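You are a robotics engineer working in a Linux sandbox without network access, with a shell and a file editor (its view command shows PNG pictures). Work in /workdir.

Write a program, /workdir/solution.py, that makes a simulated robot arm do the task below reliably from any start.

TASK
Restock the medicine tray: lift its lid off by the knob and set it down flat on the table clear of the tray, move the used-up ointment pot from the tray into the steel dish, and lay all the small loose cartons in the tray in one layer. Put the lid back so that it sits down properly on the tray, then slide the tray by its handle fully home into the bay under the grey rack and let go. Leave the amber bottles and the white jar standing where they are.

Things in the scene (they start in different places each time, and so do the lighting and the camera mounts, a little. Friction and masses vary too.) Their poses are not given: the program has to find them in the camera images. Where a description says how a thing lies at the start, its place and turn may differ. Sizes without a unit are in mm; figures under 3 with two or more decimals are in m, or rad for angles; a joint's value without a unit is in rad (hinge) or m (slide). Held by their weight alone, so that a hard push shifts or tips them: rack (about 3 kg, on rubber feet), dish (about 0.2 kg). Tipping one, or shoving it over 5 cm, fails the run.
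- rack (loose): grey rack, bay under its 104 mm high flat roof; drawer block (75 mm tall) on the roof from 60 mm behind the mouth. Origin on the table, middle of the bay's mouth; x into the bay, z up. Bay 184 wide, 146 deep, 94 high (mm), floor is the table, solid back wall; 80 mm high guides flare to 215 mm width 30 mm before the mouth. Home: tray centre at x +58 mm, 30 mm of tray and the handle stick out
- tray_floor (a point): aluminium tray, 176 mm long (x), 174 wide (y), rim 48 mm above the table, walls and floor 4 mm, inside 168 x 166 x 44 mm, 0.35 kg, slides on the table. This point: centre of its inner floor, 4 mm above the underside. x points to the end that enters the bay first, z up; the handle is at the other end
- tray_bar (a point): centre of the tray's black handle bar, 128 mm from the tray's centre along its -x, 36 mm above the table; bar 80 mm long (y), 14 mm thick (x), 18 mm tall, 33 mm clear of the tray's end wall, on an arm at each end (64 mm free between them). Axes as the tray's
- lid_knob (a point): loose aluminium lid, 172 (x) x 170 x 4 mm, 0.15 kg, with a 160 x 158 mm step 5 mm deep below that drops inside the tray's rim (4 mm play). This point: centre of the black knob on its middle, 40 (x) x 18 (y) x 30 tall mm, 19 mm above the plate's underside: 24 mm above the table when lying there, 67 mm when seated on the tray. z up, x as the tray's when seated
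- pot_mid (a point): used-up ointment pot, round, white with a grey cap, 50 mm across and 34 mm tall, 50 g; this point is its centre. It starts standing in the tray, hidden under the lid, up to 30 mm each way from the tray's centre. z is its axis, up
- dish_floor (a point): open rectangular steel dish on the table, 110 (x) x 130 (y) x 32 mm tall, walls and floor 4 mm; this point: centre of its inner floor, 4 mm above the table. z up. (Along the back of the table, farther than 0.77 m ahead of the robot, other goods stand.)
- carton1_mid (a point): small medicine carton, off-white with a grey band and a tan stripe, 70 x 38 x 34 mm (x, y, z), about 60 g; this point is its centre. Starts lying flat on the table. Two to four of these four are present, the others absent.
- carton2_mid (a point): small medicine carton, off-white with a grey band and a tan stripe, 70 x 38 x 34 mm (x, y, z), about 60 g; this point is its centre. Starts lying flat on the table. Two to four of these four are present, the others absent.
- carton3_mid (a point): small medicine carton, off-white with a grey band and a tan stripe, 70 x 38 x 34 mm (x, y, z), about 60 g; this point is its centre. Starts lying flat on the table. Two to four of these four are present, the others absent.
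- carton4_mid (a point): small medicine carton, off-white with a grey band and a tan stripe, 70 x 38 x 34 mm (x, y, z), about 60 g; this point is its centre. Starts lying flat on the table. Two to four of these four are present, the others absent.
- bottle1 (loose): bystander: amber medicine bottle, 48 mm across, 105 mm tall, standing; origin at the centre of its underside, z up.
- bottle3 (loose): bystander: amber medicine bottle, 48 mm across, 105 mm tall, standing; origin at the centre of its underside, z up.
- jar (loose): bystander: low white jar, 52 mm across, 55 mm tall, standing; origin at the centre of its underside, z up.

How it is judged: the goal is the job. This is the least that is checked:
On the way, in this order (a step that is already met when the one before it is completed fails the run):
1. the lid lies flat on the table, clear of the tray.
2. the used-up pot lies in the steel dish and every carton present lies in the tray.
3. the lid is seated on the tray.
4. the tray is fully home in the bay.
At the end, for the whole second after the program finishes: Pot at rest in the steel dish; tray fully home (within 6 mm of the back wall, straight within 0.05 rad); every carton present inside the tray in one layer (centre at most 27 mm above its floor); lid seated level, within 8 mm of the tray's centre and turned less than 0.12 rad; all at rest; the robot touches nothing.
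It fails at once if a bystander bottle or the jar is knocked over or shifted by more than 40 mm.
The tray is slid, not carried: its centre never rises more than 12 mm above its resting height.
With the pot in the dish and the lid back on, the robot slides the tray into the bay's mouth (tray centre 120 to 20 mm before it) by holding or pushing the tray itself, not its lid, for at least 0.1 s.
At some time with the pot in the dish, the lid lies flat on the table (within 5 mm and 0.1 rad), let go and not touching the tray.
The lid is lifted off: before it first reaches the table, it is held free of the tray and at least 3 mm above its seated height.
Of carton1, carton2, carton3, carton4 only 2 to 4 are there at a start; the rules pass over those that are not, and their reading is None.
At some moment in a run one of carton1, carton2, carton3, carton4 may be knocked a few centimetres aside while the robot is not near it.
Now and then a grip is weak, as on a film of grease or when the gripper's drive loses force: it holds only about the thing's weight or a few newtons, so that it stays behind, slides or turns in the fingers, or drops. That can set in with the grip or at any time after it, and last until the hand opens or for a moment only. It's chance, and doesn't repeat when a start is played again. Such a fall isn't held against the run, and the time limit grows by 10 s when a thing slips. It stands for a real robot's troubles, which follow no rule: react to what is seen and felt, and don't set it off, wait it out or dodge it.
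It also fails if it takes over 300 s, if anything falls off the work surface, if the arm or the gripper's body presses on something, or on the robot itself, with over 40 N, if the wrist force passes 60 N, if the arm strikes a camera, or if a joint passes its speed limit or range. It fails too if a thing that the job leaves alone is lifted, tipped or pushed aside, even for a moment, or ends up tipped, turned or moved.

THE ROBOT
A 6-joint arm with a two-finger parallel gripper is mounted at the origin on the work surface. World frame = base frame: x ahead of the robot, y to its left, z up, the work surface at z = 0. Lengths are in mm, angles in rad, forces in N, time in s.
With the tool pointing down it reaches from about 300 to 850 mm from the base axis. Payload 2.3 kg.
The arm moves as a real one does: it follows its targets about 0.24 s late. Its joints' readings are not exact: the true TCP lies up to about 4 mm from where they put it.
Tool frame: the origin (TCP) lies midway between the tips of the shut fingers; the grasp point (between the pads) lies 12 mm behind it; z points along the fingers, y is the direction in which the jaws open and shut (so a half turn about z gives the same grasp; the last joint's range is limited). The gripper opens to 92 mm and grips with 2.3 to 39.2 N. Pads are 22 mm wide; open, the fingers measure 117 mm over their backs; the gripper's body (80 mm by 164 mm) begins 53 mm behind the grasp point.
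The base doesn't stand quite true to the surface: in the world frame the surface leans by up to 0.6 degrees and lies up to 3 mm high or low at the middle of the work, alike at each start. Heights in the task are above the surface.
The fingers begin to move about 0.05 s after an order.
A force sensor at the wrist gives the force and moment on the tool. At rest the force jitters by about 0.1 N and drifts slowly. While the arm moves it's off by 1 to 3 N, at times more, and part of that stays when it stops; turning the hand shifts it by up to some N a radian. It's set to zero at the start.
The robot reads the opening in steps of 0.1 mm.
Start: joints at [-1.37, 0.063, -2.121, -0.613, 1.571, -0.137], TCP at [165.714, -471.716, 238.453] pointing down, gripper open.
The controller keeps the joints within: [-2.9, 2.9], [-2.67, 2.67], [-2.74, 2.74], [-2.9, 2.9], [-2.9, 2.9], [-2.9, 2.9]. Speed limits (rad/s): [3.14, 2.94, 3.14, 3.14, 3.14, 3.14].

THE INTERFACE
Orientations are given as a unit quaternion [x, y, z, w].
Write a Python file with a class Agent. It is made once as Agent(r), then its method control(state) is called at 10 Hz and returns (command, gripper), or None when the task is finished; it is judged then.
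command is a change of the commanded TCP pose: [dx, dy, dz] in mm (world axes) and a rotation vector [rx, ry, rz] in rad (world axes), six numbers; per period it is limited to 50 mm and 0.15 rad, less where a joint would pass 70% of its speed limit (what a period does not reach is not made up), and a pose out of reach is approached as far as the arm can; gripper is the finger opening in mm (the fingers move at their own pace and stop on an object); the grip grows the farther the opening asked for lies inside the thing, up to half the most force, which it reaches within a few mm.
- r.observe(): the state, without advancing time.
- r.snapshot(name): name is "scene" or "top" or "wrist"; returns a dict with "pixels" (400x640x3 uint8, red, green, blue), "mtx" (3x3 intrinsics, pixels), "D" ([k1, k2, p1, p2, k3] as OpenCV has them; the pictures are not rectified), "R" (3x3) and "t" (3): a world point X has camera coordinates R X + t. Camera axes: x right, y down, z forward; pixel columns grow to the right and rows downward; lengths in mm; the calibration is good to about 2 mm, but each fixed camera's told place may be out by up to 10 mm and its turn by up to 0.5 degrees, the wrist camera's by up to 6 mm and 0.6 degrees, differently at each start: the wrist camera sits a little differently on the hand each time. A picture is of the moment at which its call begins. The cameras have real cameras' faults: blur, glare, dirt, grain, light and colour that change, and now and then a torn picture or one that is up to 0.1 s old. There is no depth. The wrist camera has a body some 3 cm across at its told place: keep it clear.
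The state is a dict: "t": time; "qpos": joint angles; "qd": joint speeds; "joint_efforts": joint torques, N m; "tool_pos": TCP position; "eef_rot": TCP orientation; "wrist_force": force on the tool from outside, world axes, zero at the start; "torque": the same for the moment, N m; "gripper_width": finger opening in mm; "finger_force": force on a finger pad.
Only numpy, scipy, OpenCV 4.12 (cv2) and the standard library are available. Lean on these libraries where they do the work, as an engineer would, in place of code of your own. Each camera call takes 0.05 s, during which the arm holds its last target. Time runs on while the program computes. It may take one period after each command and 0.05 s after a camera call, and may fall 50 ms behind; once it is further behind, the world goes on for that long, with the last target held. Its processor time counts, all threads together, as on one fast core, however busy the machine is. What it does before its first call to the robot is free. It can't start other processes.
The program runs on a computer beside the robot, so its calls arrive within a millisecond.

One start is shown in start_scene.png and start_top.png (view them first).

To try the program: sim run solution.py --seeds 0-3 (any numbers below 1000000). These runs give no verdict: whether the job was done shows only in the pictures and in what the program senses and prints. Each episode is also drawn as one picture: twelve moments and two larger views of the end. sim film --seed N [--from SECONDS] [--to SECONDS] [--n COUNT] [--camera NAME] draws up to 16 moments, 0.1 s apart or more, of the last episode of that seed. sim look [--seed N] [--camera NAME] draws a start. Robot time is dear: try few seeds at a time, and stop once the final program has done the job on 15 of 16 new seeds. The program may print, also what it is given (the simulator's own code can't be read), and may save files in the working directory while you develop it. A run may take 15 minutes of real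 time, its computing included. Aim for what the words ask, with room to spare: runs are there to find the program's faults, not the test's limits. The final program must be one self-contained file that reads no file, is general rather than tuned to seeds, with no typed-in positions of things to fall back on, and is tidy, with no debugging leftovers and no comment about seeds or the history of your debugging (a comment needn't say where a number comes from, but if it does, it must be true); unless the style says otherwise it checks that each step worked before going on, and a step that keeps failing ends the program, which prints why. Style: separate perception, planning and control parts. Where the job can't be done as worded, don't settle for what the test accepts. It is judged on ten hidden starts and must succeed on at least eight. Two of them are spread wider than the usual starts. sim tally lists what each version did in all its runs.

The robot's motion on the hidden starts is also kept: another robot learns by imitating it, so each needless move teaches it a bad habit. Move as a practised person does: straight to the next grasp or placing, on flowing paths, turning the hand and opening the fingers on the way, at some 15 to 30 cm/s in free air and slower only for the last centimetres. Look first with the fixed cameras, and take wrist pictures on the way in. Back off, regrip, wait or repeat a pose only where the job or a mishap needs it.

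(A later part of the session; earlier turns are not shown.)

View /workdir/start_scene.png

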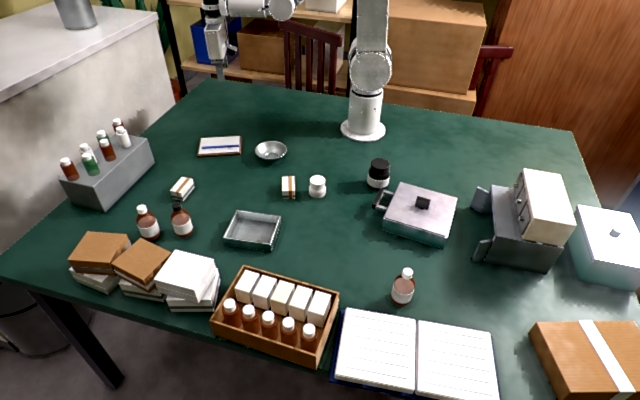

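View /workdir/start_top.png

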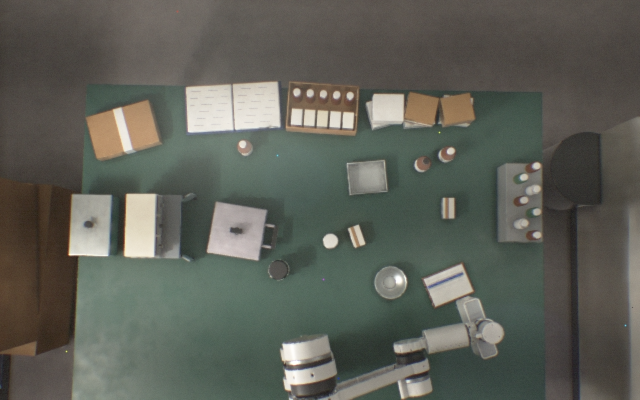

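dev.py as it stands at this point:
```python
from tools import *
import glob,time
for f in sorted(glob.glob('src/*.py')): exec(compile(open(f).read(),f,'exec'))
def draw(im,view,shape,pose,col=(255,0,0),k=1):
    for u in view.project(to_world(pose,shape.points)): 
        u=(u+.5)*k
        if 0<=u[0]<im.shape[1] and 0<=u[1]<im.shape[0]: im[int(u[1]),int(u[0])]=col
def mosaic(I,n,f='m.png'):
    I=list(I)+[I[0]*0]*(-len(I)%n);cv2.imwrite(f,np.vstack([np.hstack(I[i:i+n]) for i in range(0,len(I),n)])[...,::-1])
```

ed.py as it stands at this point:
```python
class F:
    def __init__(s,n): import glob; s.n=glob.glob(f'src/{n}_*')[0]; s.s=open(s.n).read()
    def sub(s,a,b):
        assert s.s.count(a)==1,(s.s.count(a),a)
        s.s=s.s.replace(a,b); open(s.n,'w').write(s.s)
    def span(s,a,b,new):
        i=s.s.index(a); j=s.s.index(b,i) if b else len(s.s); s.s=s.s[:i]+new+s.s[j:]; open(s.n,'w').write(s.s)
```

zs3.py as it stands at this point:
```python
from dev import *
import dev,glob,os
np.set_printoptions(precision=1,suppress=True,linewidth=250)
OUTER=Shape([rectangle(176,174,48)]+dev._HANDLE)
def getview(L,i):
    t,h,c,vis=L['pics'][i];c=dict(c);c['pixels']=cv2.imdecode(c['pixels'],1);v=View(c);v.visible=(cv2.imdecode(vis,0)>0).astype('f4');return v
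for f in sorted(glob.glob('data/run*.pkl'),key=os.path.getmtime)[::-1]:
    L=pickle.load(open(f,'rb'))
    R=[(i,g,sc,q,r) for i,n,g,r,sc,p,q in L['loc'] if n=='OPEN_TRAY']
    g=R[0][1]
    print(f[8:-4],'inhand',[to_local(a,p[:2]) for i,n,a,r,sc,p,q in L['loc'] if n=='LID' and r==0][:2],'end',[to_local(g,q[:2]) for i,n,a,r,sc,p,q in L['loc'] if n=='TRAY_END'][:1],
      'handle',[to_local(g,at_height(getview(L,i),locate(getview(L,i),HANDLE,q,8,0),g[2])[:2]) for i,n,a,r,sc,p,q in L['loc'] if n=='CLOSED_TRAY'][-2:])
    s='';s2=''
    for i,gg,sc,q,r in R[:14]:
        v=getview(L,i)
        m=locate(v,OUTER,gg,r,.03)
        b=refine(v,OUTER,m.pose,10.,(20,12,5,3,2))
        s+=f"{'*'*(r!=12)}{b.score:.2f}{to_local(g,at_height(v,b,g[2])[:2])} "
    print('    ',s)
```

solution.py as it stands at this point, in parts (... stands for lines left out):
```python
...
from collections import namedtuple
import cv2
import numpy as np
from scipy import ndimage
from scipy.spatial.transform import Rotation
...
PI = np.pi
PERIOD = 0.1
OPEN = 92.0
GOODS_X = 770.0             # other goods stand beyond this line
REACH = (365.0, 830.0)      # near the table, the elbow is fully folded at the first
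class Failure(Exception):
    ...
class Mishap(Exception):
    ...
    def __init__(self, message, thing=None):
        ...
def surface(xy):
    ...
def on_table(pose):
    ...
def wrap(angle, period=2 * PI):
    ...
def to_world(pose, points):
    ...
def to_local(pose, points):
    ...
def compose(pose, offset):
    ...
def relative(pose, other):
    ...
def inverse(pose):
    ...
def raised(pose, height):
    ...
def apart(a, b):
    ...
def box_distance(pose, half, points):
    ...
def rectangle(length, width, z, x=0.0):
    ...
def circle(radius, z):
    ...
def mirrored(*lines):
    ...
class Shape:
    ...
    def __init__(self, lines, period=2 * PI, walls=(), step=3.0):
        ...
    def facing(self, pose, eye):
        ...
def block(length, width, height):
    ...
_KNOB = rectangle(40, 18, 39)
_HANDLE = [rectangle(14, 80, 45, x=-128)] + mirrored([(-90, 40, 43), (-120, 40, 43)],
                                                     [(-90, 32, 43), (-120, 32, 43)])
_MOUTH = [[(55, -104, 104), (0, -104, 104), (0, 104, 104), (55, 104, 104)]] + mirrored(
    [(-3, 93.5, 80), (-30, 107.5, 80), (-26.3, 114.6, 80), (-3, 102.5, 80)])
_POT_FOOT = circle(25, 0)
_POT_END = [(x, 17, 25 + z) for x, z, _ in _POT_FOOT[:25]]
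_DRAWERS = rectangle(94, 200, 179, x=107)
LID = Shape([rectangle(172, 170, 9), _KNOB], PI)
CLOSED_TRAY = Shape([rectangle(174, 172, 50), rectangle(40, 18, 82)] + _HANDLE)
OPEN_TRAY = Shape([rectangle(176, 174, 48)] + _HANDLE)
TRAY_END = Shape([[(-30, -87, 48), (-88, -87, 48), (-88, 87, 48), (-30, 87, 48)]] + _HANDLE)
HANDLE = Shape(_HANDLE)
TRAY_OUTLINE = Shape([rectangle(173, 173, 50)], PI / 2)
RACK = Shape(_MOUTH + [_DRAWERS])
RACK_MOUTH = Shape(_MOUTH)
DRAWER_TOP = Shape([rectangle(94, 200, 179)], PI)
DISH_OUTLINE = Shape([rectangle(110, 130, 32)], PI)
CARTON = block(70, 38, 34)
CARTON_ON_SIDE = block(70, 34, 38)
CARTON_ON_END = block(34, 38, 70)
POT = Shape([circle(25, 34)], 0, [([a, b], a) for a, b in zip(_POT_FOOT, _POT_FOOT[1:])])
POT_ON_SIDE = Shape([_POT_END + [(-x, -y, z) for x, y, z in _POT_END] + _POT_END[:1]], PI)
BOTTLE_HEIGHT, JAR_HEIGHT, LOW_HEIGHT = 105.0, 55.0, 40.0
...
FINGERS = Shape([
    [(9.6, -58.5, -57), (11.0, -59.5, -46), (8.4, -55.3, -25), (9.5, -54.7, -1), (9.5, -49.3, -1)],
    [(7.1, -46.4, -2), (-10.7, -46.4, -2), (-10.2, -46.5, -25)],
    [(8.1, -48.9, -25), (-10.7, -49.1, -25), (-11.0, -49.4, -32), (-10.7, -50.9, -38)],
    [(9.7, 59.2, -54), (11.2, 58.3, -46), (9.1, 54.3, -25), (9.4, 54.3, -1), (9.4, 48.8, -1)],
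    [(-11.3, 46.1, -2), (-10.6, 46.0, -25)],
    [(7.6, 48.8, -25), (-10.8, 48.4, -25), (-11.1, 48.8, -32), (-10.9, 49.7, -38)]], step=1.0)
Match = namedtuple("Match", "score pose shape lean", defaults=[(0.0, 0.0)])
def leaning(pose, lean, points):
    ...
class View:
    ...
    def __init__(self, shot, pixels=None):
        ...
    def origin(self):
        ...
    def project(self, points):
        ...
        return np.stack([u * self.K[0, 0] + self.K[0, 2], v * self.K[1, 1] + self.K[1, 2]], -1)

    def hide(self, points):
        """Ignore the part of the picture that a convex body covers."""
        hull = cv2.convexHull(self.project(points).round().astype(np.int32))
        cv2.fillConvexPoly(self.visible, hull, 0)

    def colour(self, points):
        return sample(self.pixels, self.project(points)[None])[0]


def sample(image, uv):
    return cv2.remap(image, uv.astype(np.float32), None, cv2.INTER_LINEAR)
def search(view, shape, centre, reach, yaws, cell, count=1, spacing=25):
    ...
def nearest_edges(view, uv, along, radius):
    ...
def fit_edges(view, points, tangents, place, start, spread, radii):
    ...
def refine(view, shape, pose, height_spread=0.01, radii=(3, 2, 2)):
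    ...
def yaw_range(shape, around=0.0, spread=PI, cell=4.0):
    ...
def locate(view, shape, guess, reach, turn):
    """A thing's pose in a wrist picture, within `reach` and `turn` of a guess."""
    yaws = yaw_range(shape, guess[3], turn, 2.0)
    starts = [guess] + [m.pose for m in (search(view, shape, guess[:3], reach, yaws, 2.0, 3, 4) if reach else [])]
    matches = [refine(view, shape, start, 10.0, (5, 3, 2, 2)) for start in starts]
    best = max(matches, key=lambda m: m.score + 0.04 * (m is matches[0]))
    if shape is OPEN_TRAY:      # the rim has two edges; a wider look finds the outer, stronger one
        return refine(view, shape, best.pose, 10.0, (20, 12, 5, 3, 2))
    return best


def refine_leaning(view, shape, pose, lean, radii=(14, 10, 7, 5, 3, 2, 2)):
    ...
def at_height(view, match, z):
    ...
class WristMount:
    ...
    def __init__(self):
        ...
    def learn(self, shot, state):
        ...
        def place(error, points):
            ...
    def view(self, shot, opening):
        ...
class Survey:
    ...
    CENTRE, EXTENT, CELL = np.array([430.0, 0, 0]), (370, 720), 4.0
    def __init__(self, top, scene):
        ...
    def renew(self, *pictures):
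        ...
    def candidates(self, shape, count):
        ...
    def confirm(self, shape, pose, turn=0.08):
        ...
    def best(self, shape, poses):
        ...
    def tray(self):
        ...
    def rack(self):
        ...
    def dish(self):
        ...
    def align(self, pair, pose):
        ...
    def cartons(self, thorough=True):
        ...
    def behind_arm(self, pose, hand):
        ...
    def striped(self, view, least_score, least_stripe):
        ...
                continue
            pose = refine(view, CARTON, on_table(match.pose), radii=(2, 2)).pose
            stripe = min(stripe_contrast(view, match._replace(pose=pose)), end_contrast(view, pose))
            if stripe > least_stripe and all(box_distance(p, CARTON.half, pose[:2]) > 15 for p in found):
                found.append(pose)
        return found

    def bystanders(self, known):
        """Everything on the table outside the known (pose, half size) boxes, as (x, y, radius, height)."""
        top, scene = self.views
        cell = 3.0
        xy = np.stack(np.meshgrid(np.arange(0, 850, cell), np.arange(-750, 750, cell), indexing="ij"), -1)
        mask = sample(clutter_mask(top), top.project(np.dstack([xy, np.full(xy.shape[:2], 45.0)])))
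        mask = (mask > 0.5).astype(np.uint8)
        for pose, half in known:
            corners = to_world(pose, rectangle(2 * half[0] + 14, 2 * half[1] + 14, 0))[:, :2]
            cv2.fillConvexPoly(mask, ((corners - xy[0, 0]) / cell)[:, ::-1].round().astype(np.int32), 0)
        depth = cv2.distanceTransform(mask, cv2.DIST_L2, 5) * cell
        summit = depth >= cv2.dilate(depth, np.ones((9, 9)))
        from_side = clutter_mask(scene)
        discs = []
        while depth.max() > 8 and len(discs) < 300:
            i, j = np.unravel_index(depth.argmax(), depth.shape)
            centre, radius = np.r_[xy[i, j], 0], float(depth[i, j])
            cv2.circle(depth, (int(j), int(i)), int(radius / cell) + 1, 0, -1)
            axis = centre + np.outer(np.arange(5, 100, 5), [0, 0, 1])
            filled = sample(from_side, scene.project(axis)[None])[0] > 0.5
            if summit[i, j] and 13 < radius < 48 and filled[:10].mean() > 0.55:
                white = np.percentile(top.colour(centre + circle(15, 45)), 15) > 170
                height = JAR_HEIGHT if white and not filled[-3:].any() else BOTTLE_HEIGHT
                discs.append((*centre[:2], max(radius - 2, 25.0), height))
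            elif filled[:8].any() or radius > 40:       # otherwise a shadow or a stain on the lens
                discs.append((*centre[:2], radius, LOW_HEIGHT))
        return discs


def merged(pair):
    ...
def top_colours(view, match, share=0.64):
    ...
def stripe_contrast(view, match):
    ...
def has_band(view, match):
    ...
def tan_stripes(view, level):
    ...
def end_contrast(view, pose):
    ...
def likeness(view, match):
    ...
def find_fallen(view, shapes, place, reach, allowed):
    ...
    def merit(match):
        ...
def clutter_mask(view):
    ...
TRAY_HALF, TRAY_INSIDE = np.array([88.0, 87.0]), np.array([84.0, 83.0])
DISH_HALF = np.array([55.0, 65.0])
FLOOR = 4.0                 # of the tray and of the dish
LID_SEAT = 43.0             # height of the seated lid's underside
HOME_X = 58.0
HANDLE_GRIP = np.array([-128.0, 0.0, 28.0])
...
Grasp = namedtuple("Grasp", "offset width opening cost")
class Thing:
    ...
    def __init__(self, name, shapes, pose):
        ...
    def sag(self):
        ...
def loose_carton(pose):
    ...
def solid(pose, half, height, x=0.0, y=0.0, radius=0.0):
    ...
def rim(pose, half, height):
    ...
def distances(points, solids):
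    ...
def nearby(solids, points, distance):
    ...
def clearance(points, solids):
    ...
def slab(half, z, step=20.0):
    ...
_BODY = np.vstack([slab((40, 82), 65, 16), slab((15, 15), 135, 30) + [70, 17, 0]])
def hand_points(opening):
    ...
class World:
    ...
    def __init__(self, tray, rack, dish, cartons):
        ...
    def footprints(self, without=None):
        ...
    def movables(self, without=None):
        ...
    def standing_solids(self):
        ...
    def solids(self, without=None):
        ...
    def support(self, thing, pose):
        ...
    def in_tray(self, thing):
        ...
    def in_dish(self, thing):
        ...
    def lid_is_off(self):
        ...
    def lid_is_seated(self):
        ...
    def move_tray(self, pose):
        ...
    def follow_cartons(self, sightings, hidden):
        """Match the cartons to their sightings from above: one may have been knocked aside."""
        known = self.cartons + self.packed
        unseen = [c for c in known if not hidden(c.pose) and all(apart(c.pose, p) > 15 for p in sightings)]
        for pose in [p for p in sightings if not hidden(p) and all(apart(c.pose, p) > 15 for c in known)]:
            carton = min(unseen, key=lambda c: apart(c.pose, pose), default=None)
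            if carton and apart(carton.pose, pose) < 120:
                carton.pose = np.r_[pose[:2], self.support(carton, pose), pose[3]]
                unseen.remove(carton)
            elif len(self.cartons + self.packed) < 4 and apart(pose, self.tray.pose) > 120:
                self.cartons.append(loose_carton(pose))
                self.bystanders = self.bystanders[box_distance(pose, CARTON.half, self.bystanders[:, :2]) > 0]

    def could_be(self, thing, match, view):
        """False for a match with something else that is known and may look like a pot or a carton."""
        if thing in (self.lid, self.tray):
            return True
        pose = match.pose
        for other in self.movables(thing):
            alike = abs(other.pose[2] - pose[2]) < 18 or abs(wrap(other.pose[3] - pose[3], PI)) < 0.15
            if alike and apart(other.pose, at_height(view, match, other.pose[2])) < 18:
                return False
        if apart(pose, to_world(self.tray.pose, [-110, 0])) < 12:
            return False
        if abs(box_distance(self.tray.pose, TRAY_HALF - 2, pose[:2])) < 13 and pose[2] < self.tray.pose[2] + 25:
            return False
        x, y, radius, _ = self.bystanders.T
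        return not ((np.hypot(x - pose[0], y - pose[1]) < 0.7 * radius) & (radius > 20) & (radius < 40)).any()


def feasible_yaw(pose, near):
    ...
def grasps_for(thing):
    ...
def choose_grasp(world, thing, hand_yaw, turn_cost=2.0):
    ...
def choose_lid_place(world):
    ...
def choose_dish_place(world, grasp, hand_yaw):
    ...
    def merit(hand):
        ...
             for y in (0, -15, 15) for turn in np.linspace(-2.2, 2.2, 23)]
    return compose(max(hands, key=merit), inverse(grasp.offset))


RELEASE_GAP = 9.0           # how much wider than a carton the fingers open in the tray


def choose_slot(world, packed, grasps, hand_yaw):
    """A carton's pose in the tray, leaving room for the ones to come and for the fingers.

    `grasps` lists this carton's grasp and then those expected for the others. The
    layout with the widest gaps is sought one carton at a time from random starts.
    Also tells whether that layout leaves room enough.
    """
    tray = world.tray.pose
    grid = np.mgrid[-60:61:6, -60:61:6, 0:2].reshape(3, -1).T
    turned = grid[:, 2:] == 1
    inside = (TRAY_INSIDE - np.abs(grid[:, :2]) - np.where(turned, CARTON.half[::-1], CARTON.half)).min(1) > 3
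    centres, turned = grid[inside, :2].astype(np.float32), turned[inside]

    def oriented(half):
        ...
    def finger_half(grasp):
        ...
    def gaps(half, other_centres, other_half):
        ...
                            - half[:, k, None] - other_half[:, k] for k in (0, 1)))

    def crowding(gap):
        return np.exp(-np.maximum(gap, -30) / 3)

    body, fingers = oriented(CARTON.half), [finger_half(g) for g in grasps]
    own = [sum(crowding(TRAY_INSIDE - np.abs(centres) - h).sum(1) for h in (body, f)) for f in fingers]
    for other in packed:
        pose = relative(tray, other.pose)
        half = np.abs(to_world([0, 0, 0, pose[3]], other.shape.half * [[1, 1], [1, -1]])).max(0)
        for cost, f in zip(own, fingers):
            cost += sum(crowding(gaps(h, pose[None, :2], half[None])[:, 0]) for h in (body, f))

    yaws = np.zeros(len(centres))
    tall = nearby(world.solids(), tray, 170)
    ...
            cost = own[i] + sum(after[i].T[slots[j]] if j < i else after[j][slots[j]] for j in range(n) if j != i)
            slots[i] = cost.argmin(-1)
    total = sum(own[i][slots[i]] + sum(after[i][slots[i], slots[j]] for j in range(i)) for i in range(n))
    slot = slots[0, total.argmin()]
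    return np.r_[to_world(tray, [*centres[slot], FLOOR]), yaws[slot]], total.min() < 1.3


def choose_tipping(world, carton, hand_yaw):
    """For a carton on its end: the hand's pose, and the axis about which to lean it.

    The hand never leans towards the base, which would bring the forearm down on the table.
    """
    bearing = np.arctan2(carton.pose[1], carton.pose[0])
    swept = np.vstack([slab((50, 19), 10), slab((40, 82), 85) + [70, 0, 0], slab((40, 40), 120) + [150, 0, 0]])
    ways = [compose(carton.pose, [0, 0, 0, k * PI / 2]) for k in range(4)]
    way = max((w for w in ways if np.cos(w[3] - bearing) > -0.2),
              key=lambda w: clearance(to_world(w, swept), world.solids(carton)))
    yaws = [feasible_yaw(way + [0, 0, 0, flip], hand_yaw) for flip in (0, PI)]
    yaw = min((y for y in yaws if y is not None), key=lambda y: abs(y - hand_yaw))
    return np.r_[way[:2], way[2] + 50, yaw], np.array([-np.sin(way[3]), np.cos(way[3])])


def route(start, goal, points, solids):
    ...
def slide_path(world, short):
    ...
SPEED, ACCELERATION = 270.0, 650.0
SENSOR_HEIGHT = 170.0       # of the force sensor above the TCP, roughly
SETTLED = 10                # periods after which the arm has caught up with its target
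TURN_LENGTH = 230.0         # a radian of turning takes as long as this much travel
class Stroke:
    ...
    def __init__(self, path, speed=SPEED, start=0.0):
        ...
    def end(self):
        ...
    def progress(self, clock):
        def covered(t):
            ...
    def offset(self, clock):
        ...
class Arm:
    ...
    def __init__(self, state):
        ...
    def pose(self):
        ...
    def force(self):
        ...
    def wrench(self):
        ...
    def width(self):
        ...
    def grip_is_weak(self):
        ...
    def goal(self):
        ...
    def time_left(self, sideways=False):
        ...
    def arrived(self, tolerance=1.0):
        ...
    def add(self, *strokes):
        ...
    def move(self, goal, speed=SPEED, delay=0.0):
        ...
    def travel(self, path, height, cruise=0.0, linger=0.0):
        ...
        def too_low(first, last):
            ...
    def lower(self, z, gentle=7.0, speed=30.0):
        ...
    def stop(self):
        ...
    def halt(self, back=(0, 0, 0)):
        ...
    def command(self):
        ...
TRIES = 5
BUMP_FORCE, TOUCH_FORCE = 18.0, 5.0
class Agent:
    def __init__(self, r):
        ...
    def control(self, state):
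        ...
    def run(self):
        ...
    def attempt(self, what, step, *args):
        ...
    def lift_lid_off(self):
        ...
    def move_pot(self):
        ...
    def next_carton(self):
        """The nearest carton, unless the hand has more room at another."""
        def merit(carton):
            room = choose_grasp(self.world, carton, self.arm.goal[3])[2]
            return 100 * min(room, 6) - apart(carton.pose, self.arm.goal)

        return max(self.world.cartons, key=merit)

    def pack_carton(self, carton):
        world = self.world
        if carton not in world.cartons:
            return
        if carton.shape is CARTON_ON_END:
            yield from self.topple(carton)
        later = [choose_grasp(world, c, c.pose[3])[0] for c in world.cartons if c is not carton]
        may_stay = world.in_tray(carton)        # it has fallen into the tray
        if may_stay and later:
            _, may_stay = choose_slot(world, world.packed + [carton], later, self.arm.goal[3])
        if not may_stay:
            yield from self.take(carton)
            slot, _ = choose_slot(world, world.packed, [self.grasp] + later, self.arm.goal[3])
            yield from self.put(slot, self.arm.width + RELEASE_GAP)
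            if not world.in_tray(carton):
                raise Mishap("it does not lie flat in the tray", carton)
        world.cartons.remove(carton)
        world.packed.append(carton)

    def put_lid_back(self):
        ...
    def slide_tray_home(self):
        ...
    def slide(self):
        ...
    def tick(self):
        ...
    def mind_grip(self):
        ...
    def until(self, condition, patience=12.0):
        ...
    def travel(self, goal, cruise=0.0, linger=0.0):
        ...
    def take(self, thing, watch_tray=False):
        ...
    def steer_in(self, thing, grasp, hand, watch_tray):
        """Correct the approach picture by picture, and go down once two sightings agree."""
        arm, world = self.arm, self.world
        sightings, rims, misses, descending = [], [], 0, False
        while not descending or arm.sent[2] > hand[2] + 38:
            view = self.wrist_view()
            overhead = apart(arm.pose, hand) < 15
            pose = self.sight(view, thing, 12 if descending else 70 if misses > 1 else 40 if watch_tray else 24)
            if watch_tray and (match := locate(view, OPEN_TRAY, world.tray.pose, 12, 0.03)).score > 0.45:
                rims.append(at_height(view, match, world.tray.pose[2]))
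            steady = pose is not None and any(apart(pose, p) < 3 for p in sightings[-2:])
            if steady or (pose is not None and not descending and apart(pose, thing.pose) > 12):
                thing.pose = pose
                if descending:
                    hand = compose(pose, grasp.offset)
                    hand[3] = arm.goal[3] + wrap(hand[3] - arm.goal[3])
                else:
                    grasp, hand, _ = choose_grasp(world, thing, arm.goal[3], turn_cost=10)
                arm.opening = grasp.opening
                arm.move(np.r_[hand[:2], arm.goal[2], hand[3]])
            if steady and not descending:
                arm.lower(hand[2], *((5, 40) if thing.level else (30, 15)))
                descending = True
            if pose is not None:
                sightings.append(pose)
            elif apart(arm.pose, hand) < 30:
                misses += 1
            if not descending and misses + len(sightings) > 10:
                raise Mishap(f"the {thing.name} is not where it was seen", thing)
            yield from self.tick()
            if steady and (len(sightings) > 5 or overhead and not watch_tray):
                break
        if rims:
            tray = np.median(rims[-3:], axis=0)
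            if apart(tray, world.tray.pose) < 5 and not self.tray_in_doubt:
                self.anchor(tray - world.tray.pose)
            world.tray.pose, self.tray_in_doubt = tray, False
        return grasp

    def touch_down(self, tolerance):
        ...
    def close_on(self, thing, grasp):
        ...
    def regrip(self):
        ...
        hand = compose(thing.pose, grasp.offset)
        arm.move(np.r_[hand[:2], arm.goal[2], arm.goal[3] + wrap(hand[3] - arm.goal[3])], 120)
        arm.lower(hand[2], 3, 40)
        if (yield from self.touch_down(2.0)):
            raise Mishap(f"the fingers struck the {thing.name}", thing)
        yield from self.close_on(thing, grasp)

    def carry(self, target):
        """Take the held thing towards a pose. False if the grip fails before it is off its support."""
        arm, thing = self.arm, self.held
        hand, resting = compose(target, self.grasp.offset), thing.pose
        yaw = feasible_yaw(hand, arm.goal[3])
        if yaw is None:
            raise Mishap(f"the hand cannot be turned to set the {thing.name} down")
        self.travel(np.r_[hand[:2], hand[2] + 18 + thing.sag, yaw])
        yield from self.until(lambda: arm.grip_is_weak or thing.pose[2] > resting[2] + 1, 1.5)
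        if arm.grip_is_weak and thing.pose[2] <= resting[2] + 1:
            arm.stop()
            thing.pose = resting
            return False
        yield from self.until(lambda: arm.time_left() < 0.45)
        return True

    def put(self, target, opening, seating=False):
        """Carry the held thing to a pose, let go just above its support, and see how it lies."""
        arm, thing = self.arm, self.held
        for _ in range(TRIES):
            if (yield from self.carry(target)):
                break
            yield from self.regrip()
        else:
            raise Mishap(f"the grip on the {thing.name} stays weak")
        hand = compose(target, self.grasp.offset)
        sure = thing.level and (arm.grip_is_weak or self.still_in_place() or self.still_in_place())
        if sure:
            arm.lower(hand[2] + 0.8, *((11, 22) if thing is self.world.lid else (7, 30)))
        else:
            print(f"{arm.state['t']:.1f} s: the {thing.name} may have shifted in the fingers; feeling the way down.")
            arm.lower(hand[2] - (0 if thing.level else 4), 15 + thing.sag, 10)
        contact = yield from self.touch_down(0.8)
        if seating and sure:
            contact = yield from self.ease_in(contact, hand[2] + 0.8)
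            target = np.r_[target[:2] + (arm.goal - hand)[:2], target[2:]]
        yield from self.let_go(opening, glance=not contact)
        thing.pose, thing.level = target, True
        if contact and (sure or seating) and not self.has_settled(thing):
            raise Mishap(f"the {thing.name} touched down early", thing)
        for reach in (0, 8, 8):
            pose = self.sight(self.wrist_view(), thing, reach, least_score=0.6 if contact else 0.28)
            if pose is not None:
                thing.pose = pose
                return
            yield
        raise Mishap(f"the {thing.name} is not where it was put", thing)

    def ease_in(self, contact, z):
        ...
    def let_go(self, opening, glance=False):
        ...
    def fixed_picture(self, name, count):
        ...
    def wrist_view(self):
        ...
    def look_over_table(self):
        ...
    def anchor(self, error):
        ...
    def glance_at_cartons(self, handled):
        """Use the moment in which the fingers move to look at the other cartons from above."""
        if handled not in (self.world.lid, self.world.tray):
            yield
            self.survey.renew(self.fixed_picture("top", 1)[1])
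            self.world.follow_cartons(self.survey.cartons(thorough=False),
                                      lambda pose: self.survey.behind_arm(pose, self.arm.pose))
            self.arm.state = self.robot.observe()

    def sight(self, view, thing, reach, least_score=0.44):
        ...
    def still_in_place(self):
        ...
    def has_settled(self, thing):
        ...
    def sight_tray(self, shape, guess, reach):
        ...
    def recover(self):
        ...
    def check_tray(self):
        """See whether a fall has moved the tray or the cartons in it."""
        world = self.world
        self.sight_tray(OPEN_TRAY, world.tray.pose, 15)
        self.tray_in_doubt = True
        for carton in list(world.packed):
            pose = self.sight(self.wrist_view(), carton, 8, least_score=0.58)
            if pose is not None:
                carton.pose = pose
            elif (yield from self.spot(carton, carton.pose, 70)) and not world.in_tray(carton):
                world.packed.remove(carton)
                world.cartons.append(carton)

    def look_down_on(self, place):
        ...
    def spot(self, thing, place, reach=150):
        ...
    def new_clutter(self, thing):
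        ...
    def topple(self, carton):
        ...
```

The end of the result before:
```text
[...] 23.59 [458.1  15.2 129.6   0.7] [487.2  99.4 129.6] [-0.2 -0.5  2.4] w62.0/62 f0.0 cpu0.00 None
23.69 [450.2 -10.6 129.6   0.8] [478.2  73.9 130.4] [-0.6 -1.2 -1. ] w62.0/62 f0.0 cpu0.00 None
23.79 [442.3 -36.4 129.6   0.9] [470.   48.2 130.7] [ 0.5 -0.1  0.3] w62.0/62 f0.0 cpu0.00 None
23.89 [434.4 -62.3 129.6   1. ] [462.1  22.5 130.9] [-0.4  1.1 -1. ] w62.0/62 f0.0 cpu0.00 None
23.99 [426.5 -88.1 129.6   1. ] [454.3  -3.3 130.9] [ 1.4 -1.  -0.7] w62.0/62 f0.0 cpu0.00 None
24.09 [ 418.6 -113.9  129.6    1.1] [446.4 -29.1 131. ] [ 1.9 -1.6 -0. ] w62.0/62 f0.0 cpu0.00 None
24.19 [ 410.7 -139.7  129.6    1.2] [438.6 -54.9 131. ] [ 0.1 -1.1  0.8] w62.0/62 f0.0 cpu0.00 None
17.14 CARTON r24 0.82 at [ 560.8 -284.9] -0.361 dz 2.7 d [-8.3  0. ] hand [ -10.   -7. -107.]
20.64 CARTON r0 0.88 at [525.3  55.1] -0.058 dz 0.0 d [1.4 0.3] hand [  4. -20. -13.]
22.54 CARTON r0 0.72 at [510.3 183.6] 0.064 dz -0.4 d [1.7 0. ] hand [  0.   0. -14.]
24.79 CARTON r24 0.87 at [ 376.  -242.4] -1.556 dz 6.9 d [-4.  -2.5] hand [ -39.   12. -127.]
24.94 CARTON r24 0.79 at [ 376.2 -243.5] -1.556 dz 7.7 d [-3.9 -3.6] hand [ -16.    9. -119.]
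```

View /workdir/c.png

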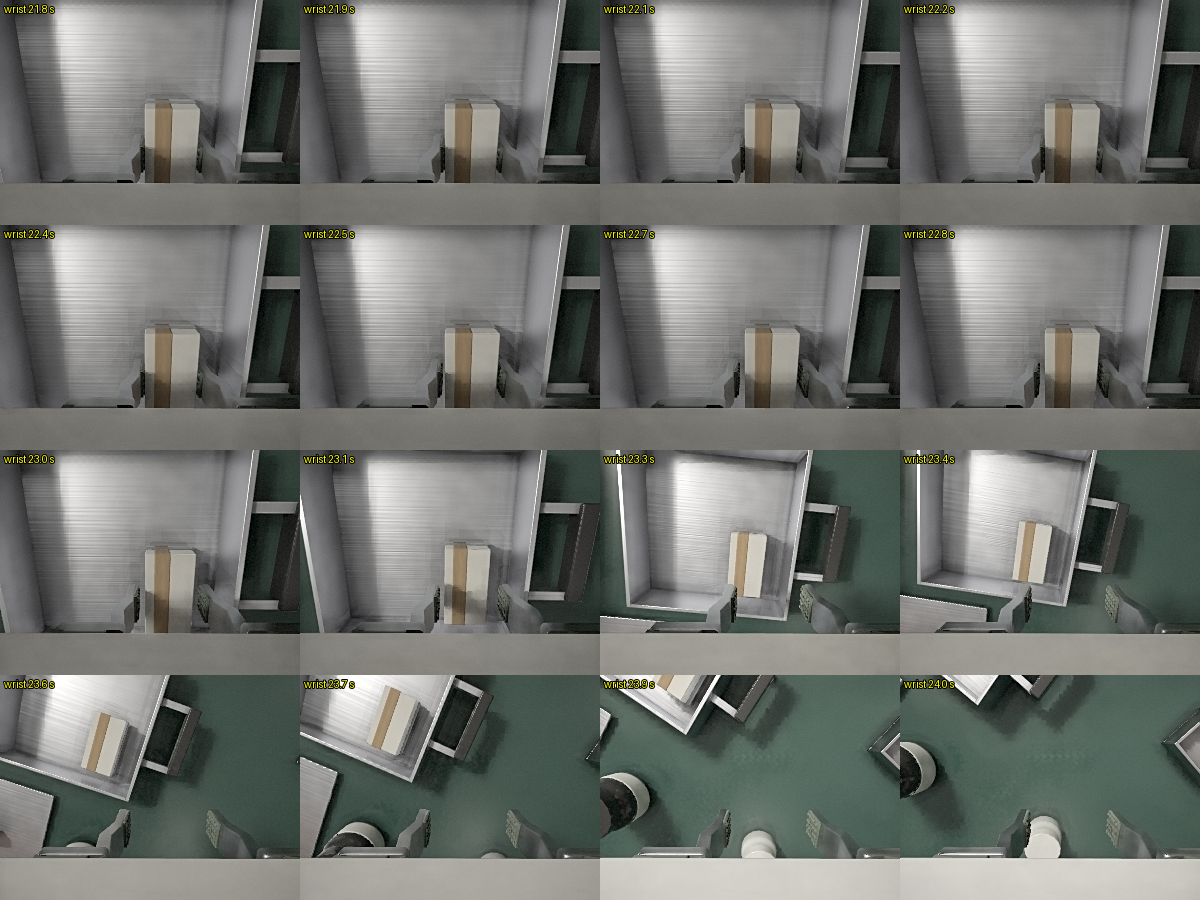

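```bash
cd /workdir && cat > tp.py <<'E'
from dev import *
import sys
I=[]
for s in sys.argv[1:]:
    L=pickle.load(open(f'data/run{s}.pkl','rb'))
    for t,h,tray,P,c in L['top']:
        if not P or apart(h,tray)<200: continue
        v=View(c);g=np.stack(np.meshgrid(np.arange(-100,101,.8),np.arange(-100,101,.8),[38],indexing='ij'),-1)[:,:,0]
        im=sample(v.pixels,v.project(to_world(tray,g)))
        w=(im[...,0]-im[...,2])/(im[...,0]+im[...,2]+1)
        w=np.dstack([np.clip(100+700*w,0,255)]*3)
        im=im.astype('u1')
        for p in P: cv2.polylines(im,[((to_local(tray,to_world(p,rectangle(70,38,0)))[:,1::-1]+100)/.8).astype('i4')],1,(255,0,0))
        I+=[im,w.astype('u1')]
        print(s,t,[relative(tray,p).round() for p in Survey(v,v).cartons(False) if apart(p,tray)<100])
mosaic(I,6)
E
python3 tp.py 3002 3006; grep -n "def behind_arm" -A12 solution.py; grep -n "def end_contrast" -A12 solution.py; ls data | head -80; ls pics | wc -l
```

View /workdir/m.png

```text
3002 27.5083 [array([-30., -33.,   0.,  -2.])]
3006 26.2417 []
3006 27.0917 []
3006 35.9917 [array([38., 34., -0.,  3.])]
3006 45.2417 [array([ 36., -40.,  -0.,  -2.]), array([38., 33., -0.,  3.])]
456:    def behind_arm(self, pose, hand):
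457-        """Whether the arm may cover a place in the top view."""
458-        eye = self.views[0].origin
459-        wrist = hand[:3] + [0, 0, 300]
460-        arm = np.vstack([np.linspace(hand[:3], wrist, 4), np.linspace(wrist, [0, 0, 400], 12)])
461-        covered = eye[:2] + (arm - eye)[:, :2] * eye[2] / (eye[2] - arm[:, 2:])
462-        return np.linalg.norm(covered - pose[:2], axis=1).min() < 105
463-
464-    def striped(self, view, least_score, least_stripe):
465-        found = []
466-        for match in search(view, CARTON, self.CENTRE, self.EXTENT, yaw_range(CARTON), self.CELL, 14):
467-            if match.score < least_score or match.pose[0] > GOODS_X:
468-                continue
552:def end_contrast(view, pose):
553-    """How much paler a supposed carton is than the table at one of its ends."""
554-    beyond = view.colour(to_world(pose, [(-46, 0, 34), (46, 0, 34)]))[:, 0].min()
555-    return np.percentile(top_colours(view, Match(0, pose, CARTON))[..., 0], 10) - beyond
556-
557-
558-def likeness(view, match):
559-    """What a match's colours add to its score, or take from it."""
560-    if match.shape is LID:
561-        knob, plate = (view.colour(leaning(match.pose, match.lean, np.array(ring))).mean(1)
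562-                       for ring in (np.multiply(circle(1, 39), [15, 5, 1]), circle(65, 9)))
563-        return 0.1 if np.percentile(knob, 85) < 0.75 * np.median(plate) else -0.3
564-    red, green, blue = top_colours(view, match).reshape(-1, 3).T
run0.pkl
run1.pkl
run10.pkl
run1001.pkl
run11.pkl
run12.pkl
run16.pkl
run2.pkl
run2004.pkl
run2007.pkl
run22.pkl
run3.pkl
run3002.pkl
run3006.pkl
run5.pkl
run6.pkl
run7.pkl
run8.pkl
run9.pkl
st0.pkl
st1.pkl
st10.pkl
st11.pkl
st12.pkl
st13.pkl
st14.pkl
st15.pkl
st16.pkl
st17.pkl
st18.pkl
st19.pkl
st2.pkl
st20.pkl
st21.pkl
st22.pkl
st23.pkl
st3.pkl
st4.pkl
st5.pkl
st6.pkl
st7.pkl
st8.pkl
st9.pkl
sv0.pkl
sv11.pkl
sv5.pkl
86
```

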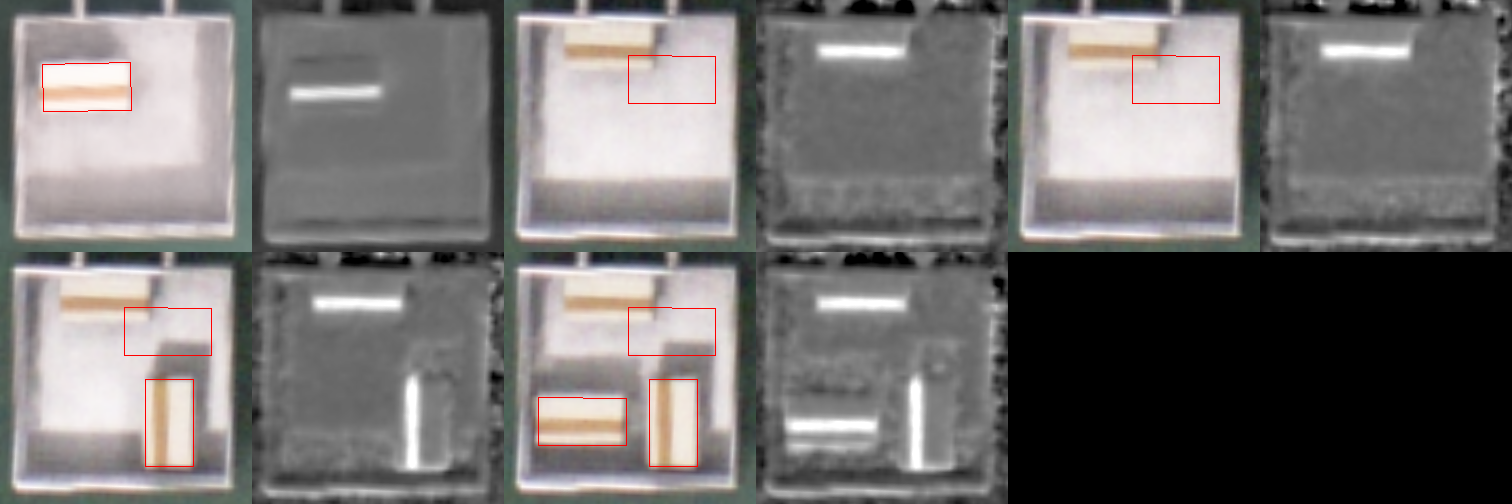

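```bash
cd /workdir && cat > kn.py <<'E'
from dev import *
rng=np.random.default_rng(1)
tray=on_table([550,220,0,1.6])
def mk(): 
    w=World(tray,on_table([550,480,0,1.57]),on_table([600,-200,0,0]),[]);w.lid.pose=on_table([330,300,0,0]);w.pot.pose=w.dish.copy();return w
G=Grasp(np.array([0,0,11,0.]),38,62,0)
def gap(w,c,fingers=True):
    S=w.solids(c);P=to_world(c.pose,slab(CARTON.half,1,4))
    if fingers: P=np.vstack([P,to_world(c.pose,hand_points(47)+[0,0,11])])
    return clearance(P,S)
for n,k in ((4,1),(4,2),(4,3),(3,1),(3,2)):
  out=[]
  for tr in range(14):
    w=mk()
    for i in range(k):
        s,f=choose_slot(w,w.packed,[G]*(n-i),rng.uniform(-1.5,1.5));w.packed.append(loose_carton(s))
    c=w.packed[rng.integers(k)];a=rng.uniform(0,2*PI);d=rng.uniform(30,65)
    for _ in range(int(d)):
        for st in ([np.cos(a),0],[0,np.sin(a)]):
            o=c.pose.copy();c.pose=o+np.r_[to_world([0,0,0,tray[3]],st),0,0]
            if gap(w,c,False)<0.3:c.pose=o
    room=choose_grasp(w,c,0)[2];F=[];g=[]
    for i in range(k,n):
        s,f=choose_slot(w,w.packed,[G]*(n-i),rng.uniform(-1.5,1.5));x=loose_carton(s);g.append(gap(w,x));F.append(f);w.packed.append(x)
    out.append(f"{''.join('NY'[int(f)] for f in F)} g{min(g):.0f} r{room:.0f}")
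  print(n,k,' | '.join(out))
E
python3 kn.py
```

```text
4 1 NNN g-2 r25 | NNN g0 r29 | NNN g-1 r24 | YYY g4 r19 | YYY g7 r8 | NNN g-2 r32 | NNN g1 r19 | NNN g1 r8 | YYY g11 r7 | NNN g1 r25 | YYY g11 r11 | NYY g1 r8 | NNY g-1 r26 | YYY g11 r8
4 2 NN g-4 r24 | YY g8 r7 | YY g11 r5 | NN g-3 r32 | YY g11 r7 | YY g11 r-2 | YY g2 r25 | YY g11 r8 | YY g7 r11 | YY g8 r3 | NY g2 r18 | YY g9 r-2 | YY g11 r-1 | NN g-2 r24
4 3 Y g7 r0 | Y g4 r25 | Y g7 r7 | Y g2 r25 | Y g11 r6 | Y g7 r14 | Y g13 r8 | Y g11 r2 | Y g2 r32 | Y g13 r7 | Y g9 r7 | Y g8 r5 | Y g11 r7 | Y g2 r2
3 1 YY g11 r6 | YY g11 r25 | YY g11 r4 | YY g13 r7 | YY g11 r7 | YY g2 r28 | YY g11 r11 | NY g2 r32 | YY g11 r18 | NY g2 r32 | NY g2 r32 | YY g11 r28 | YY g11 r7 | YY g11 r20
3 2 Y g3 r24 | Y g12 r5 | Y g12 r3 | Y g16 r7 | Y g13 r-1 | Y g3 r25 | Y g12 r3 | Y g8 r15 | Y g12 r11 | Y g16 r7 | Y g13 r2 | Y g13 r7 | Y g12 r4 | Y g12 r14
```

```bash
cd /workdir && cp solution.py v_prev.py && python3 - <<'E'
from ed import F
f=F('b')
f.sub('''    def bystanders(self, known):''','''    def cartons_in(self, tray):
        """The cartons in the tray, where only their tan stripes stand out from the metal."""
        top, cell = self.views[0], 2.0
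        grid = np.mgrid[-84:85:cell, -84:85:cell, 38:39][..., 0].transpose(1, 2, 0)
        red, _, blue = sample(top.pixels, top.project(to_world(tray, grid))).transpose(2, 0, 1)
        warmth = (red - blue) / (red + blue + 40)
        warmth -= np.median(warmth)
        labels, count = ndimage.label(warmth > max(0.04, 0.45 * np.percentile(warmth, 99.5)))
        found = []
        for label in range(1, count + 1):
            (x, y), size, angle = cv2.minAreaRect(grid[labels == label, :2].astype(np.float32))
            if 56 < max(size) < 80 and min(size) < 22:
                stripe = compose(tray, [x, y, 4, np.radians(angle) + PI / 2 * (size[1] > size[0])])
                # The stripe is off centre: the carton goes on farther on the side where the colour stays the same.
                steps = [np.abs(top.colour(to_world(stripe, [(a, 11 * side, 34) for a in (-20, 0, 20)]))
                                - top.colour(to_world(stripe, [(a, 19 * side, 34) for a in (-20, 0, 20)]))).sum()
                         for side in (-1, 1)]
                found.append(compose(stripe, [0, 4.5 * (steps[0] - steps[1]) / (sum(steps) + 1), 0, 0]))
        return found

    def bystanders(self, known):''')
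f.sub("""    best = max(matches, key=lambda m: m.score + 0.04 * (m is matches[0]))
    if shape is OPEN_TRAY:      # the rim has two edges; a wider look finds the outer, stronger one
        return refine(view, shape, best.pose, 10.0, (20, 12, 5, 3, 2))
    return best
""","""    return max(matches, key=lambda m: m.score + 0.04 * (m is matches[0]))
""")
f.sub("""    yaws = yaw_range(shape, guess[3], turn, 2.0)
""","""    yaws = yaw_range(shape, guess[3], turn, 2.0)
    if shape is OPEN_TRAY:      # of the many edges along its walls, only the outermost parts two hues
        start = search(view.hues(), shape, guess[:3], reach, yaws, 2.0)[0].pose
        return refine(view, shape, start, 10.0, (20, 12, 5, 3, 2))
""")
f.sub('''    def colour(self, points):''','''    def hues(self):
        """The same view without light and shade."""
        tints = 150 * self.smooth / (cv2.transform(self.smooth, np.full((3, 3), 1 / 3)) + 1)
        view = View(dict(mtx=self.K, D=self.D, R=self.R, t=self.t), tints)
        view.visible, view.faint = self.visible, 4.0
        return view

    def colour(self, points):''')
f=F('c')
f.sub("""                unseen.remove(carton)
""","""                unseen.remove(carton)
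                if carton in self.packed:
                    self.unpack(carton)
""")
f.sub("""    def could_be(self""",'''    def unpack(self, carton):
        """Count a carton that has left its slot as loose again."""
        self.packed.remove(carton)
        self.cartons.append(carton)

    def could_be(self''')
f.sub("def choose_slot(world, packed, grasps, hand_yaw):","def lay_out(world, staying, grasps, hand_yaw, leaving=()):")
f.sub("""    `grasps` lists this carton's grasp and then those expected for the others. The
    layout with the widest gaps is sought one carton at a time from random starts.
    Also tells whether that layout leaves room enough.
""","""    `grasps` lists this carton's grasp and then those expected for the others. Of the
    cartons now in the tray, the `leaving` ones are in the way of this one only. The
    layout with the widest gaps is sought one carton at a time from random starts.
    Also tells whether that layout leaves room enough.
""")
f.sub("    for other in packed:\n","    for other in (*staying, *leaving):\n")
f.sub("        for cost, f in zip(own, fingers):\n","        for cost, f in zip(own[:1] if other in leaving else own, fingers):\n")
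f.sub("def choose_tipping(",'''def expected_grasps(world, cartons):
    return [choose_grasp(world, carton, carton.pose[3])[0] for carton in cartons]


def choose_slot(world, carton, grasp, hand_yaw):
    """The held carton's pose in the tray. Cartons astray there keep their places if that leaves room."""
    others = [c for c in world.cartons if c is not carton]
    astray = [c for c in others if world.in_tray(c)]
    grasps = [grasp] + expected_grasps(world, [c for c in others if c not in astray])
    slot, roomy = lay_out(world, world.packed + astray, grasps, hand_yaw)
    if astray and not roomy:
        slot, _ = lay_out(world, world.packed, grasps + expected_grasps(world, astray), hand_yaw, astray)
    return slot


def may_stay(world, carton, hand_yaw):
    """Whether a carton that has fallen or been knocked lies in the tray and leaves room for the rest."""
    if not world.in_tray(carton):
        return False
    later = expected_grasps(world, [c for c in world.cartons if c is not carton])
    return not later or lay_out(world, world.packed + [carton], later, hand_yaw)[1]


def is_tight(world, thing, pose, grasp):
    """Whether the held thing or the fingers pass close to something on the way down to a pose."""
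    points = np.vstack([to_world(pose, slab(thing.shape.half, 0, 10)),
                        to_world(compose(pose, grasp.offset), hand_points(grasp.width))])
    return clearance(points, nearby(world.solids(thing), pose, 130)) < 6


def choose_tipping(''')
f=F('e')
f.sub('''"""The nearest carton, unless the hand has more room at another."""''','''"""One astray in the tray; else the nearest carton, unless the hand has more room at another."""''')
f.sub("return 100 * min(room, 6) - apart(carton.pose, self.arm.goal)","return self.world.in_tray(carton), 100 * min(room, 6) - apart(carton.pose, self.arm.goal)")
f.sub('''        later = [choose_grasp(world, c, c.pose[3])[0] for c in world.cartons if c is not carton]
        may_stay = world.in_tray(carton)        # it has fallen into the tray
        if may_stay and later:
            _, may_stay = choose_slot(world, world.packed + [carton], later, self.arm.goal[3])
        if not may_stay:
            yield from self.take(carton)
            slot, _ = choose_slot(world, world.packed, [self.grasp] + later, self.arm.goal[3])
            yield from self.put(slot, self.arm.width + RELEASE_GAP)
''','''        if not may_stay(world, carton, self.arm.goal[3]):
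            yield from self.take(carton)
            yield from self.put(choose_slot(world, carton, self.grasp, self.arm.goal[3]), self.arm.width + RELEASE_GAP)
''')
f.sub('''    def carry(self, target):
        """Take the held thing towards a pose. False if the grip fails before it is off its support."""
        arm, thing = self.arm, self.held
        hand, resting = compose(target, self.grasp.offset), thing.pose
        yaw = feasible_yaw(hand, arm.goal[3])
        if yaw is None:
            raise Mishap(f"the hand cannot be turned to set the {thing.name} down")
        self.travel(np.r_[hand[:2], hand[2] + 18 + thing.sag, yaw])
''','''    def head_for(self, target):
        """Set off to bring the held thing to just above a pose."""
        hand = compose(target, self.grasp.offset)
        yaw = feasible_yaw(hand, self.arm.goal[3])
        if yaw is None:
            raise Mishap(f"the hand cannot be turned to set the {self.held.name} down")
        self.travel(np.r_[hand[:2], hand[2] + 18 + self.held.sag, yaw])

    def lift(self, target):
        """Lift the held thing towards a pose. False if the grip fails before it is off its support."""
        arm, thing, resting = self.arm, self.held, self.held.pose
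        self.head_for(target)
''')
f.sub('''        yield from self.until(lambda: arm.time_left() < 0.45)
        return True
''','''        return True

    def review_slot(self, slot):
        """Look into the tray before the arm hides it, and make for another slot if a carton has moved."""
        arm, world, count = self.arm, self.world, len(self.world.packed)
        yield from self.until(lambda: apart(arm.pose, world.tray.pose) < 240)
        self.follow_cartons(tray_only=True)
        if len(world.packed) < count:
            arm.stop()
            slot = choose_slot(world, self.held, self.grasp, arm.goal[3])
            self.head_for(slot)
        return slot
''')
f.sub("if (yield from self.carry(target)):","if (yield from self.lift(target)):")
f.sub('''stays weak")
''','''stays weak")
        is_carton = thing in world.cartons
        if is_carton and world.packed:
            target = yield from self.review_slot(target)
        yield from self.until(lambda: arm.time_left() < 0.45)
''')
f.sub('''see how it lies."""
        arm, thing = self.arm, self.held
''','''see how it lies."""
        arm, world, thing = self.arm, self.world, self.held
''')
f.sub('''        if sure:
            arm.lower(hand[2] + 0.8, *((11, 22) if thing is self.world.lid else (7, 30)))
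''','''        if sure and is_carton and is_tight(world, thing, target, self.grasp):
            arm.lower(hand[2] + 0.8, 42, 30)
        elif sure:
            arm.lower(hand[2] + 0.8, *((11, 22) if thing is world.lid else (7, 30)))
''')
f.sub('''            self.survey.renew(self.fixed_picture("top", 1)[1])
            self.world.follow_cartons(self.survey.cartons(thorough=False),
                                      lambda pose: self.survey.behind_arm(pose, self.arm.pose))
            self.arm.state = self.robot.observe()
''','''            self.follow_cartons()

    def follow_cartons(self, tray_only=False):
        survey, tray = self.survey, self.world.tray.pose

        def outside(pose):
            return box_distance(tray, TRAY_HALF, pose[:2]) > 0

        def hidden(pose):
            return tray_only and outside(pose) or survey.behind_arm(pose, self.arm.pose)

        survey.renew(self.fixed_picture("top", 1)[1])
        loose = [] if tray_only else filter(outside, survey.cartons(thorough=False))
        self.world.follow_cartons([*survey.cartons_in(tray), *loose], hidden)
        self.arm.state = self.robot.observe()
''')
f.sub('''                world.packed.remove(carton)
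                world.cartons.append(carton)
''','''                world.unpack(carton)
''')
f.sub("np.median(rims[-3:], axis=0)","np.median(rims[-4:], axis=0)")
E
sed -i 's/Survey(v,v).cartons(False) if apart(p,tray)<100\]/Survey(v,v).cartons_in(tray)],[relative(tray,p).round(1) for p in P]/; s/round() for p in Survey/round(1) for p in Survey/' tp.py; python3 tp.py 3002 3006
python3 - <<'E'
s=open('zs3.py').read()
s=s.replace("m=locate(v,OUTER,gg,r,.03)\n        b=refine(v,OUTER,m.pose,10.,(20,12,5,3,2))","t0=time.process_time();b=locate(v,OPEN_TRAY,gg,r,.03);T=time.process_time()-t0")
i=s.index("    print(f[8:-4]");j=s.index("    s='';")
s=s[:i]+s[j:].replace("print('    ',s)","print(f[8:-4],round(T,3),s)")
open('zs4.py','w').write(s)
E
python3 zs4.py
```

```text
3002 27.5083 [array([-30. , -34.1,   4. ,   1.6])] [array([-30.2, -30.5,   4. ,  -1.5])]
3006 26.2417 [array([-61.7, -16. ,   4. ,   1.6])] [array([-36.1,  34.3,   4. ,  -1.6])]
3006 27.0917 [array([-62.7, -16. ,   4. ,   1.6])] [array([-36.1,  34.3,   4. ,  -1.6])]
3006 35.9917 [array([-61.5, -16. ,   4. ,   1.6])] [array([-36.1,  34.3,   4. ,  -1.6]), array([36.7, 35.7,  4. , -3.1])]
3006 45.2417 [array([-61.9, -16. ,   4. ,   1.6]), array([37.1, 29.9,  4. ,  0.2]), array([ 34.8, -40. ,   4. ,   1.6])] [array([-36.1,  34.3,   4. ,  -1.6]), array([36.7, 35.7,  4. , -3.1]), array([ 35.9, -37.1,   4. ,  -1.6])]
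3006 0.014 0.58[-3.1 -0.3] 0.57[-0.5  2.9] 0.59[-2.4 -0.7] 0.68[-1.1 -0. ] 0.70[-0.8 -0.2] 0.69[-0.8 -0.4] 0.68[-1.1 -0.8] *0.91[-0.9  1.1] *0.67[-2.3 -2.1] 
3002 0.019 0.55[ 0.2 -0.2] 0.73[-2.7 -0.5] 0.61[2.5 1.9] 0.76[ 1.  -0.9] 0.73[-0.7 -1.4] 0.70[-0.4 -1.1] 0.72[-0.9 -1.4] 0.72[-1.  -1.2] 0.69[-1.4 -1. ] 0.72[-0.7 -1. ] 
2007 0.025 0.72[-3.1  6.2] 0.73[-7.4  1. ] 0.73[-5.4  1. ] 0.79[-3.   1.7] 0.79[-2.5  1.3] 0.75[-2.6  0.6] 0.49[-2.   1.5] 0.58[-1.7  2.2] *0.90[-2.3  0.8] 0.62[-2.   0.6] 0.67[-2.1  0.6] 0.82[-2.2  1.2] 0.77[-2.2  1.3] 0.75[-2.2  1.4] 
2004 0.022 0.59[-4.4  0.5] 0.63[-4.2  0.5] 0.62[-2.9  0.6] 0.70[-1.7  0.9] 0.71[-2.2  1.1] 0.72[-2.2  0.9] 0.70[-1.9  0.4] 
1001 0.014 0.71[-2.   0.8] 0.78[0.4 0.7] 0.70[1.7 0.7] 0.74[8.7 0.6] 0.73[7.5 0.7] 0.72[6.4 1.1] 0.67[5.6 1.1] *0.82[5.7 0.7] 
1 0.017 0.64[0.6 9.9] 0.69[0.8 9.4] 0.66[-5.3  1.5] 0.69[-3.5  1.8] 0.73[-1.8  2.3] 0.71[-1.9  2. ] 0.72[-1.7  2.2] 0.70[-2.5  1.2] 0.72[-2.1  1.6] 0.75[-1.5  1.8] 
22 0.013 0.72[-4.1  0.5] 0.82[-2.6  0.3] 0.80[5.  0.2] 0.78[ 2.6 -0.1] 0.77[2. 0.] 0.76[1.5 0.4] *0.92[ 4.2 -0.1] *0.95[ 5.  -0.2] 
16 0.013 0.65[ 1.3 -0.5] 0.69[ 1.2 -0.3] 0.63[ 1.9 -0.4] 0.67[2.6 0. ] 0.71[ 3.2 -0. ] 0.72[ 3.2 -0.1] 0.72[ 3.1 -0.8] 0.73[ 3.3 -0.5] 0.75[ 3.4 -0.2] *0.89[3.9 0.3] 0.73[2.6 0. ] 0.62[ 1.6 -0.2] 0.69[ 1.  -0.3] 0.74[ 1.6 -0.3] 
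10 0.013 0.65[ 2.1 -0.6] 0.72[ 2.9 -9. ] 0.68[ 3.8 -0.9] 0.72[ 5.1 -1. ] 0.72[ 4.7 -1.3] 0.71[ 4.2 -1.8] *0.89[ 4.7 -1. ] 0.73[ 3.6 -1.1] 0.67[ 2.2 -1.6] 0.75[ 2.2 -1.5] 0.74[ 2.5 -1.4] 0.80[ 4.1 -1.3] 0.83[ 3.2 -1.3] *0.91[ 4.5 -1. ] 
7 0.015 0.68[-2.7  0. ] 0.71[ 2.2 -4.3] 0.68[-0.1  0.3] 0.73[1.4 0.6] 0.76[2.7 0.7] 0.76[2.6 0.7] *0.92[4.  2.6] 
9 0.013 0.64[-4.  -6.7] 0.64[-3.5 -6.8] 0.55[-3.2 -7.6] 0.56[-2.7 -7.6] 0.73[-1.  -7.8] 0.69[-1.5 -8.5] 0.71[-1.6 -8.2] *0.88[-1.2 -7.3] 
12 0.014 0.55[-2.9  3.9] 0.58[ 0.4 -5. ] 0.60[-3.9 -0.7] 0.70[-1.6 -0. ] 0.72[-1.  -0.3] 0.71[-1.2 -0.3] 0.71[-0.5 -0. ] 0.73[-0.4 -0.3] 0.74[-0.8 -0.6] 
11 0.018 0.70[-2.5 -0. ] 0.72[-2.3  0. ] 0.69[-1.1  0.2] 0.72[-0.4  0.8] 0.73[0.3 0.8] 0.71[0.4 0.6] 
6 0.016 0.42[-3.3 -5.1] 0.66[-4.2  0.6] 0.78[-2.2  0.5] 0.74[-2.2 -0.2] 0.72[-2.1 -0.3] 0.73[-2.1 -0.2] 0.74[-1.9 -0.6] 0.69[-1.6  0.1] 0.70[-1.5  0.3] 
3 0.017 0.72[-2.9  0.3] 0.74[-2.9  0.2] 0.70[-0.2  0.6] 0.74[1.7 0.9] 0.75[2.2 0.5] 0.73[ 1.7 -0.4] 
2 0.017 0.53[-1.7  6.1] 0.78[-6.5  0.5] 0.69[-4.9  0.7] 0.73[-2.4  0.9] 0.74[-1.3 -0.2] 0.76[-2.1  0.8] 
8 0.017 0.57[-6.2 -0.2] 0.57[-1.2 -3.9] 0.56[-4.7  0.5] 0.67[-2.3  2.3] 0.76[-2.   0.9] 0.79[-1.7  0.9] 0.79[-2.1  0.8] 
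5 0.015 0.39[-3.3 -3.2] 0.55[-0.6 -6.2] 0.60[-3.6 -0.6] 0.67[-1.3  0. ] 0.66[-1.  -0.4] 0.61[-1.3 -0.7] 0.66[-1.8 -1.6] 0.62[-1.4 -1.3] 0.62[-1.  -1.1] 0.58[-1.4 -1.4] 0.58[-1.2 -1.5] 0.58[-1.1 -1.6] 0.59[-1.1 -1.8] 0.60[-0.9 -1.8] 
0 0.014 0.62[-7.  -0.5] 0.63[-1.  -5.9] 0.68[-4.  -0.6] 0.72[-2.2 -0.5] 0.74[-0.8 -0.2] 0.72[-1.  -0.6] 0.59[-1.1 -0.7] 0.53[-0.8 -0.5] 0.48[-0.4 -0.7] 0.44[-0.5 -0.6] 0.42[-0.7 -1.3] 0.45[-0.8 -1.8] 0.48[-0.7 -1.6] 0.62[-0.7 -1.8]
```

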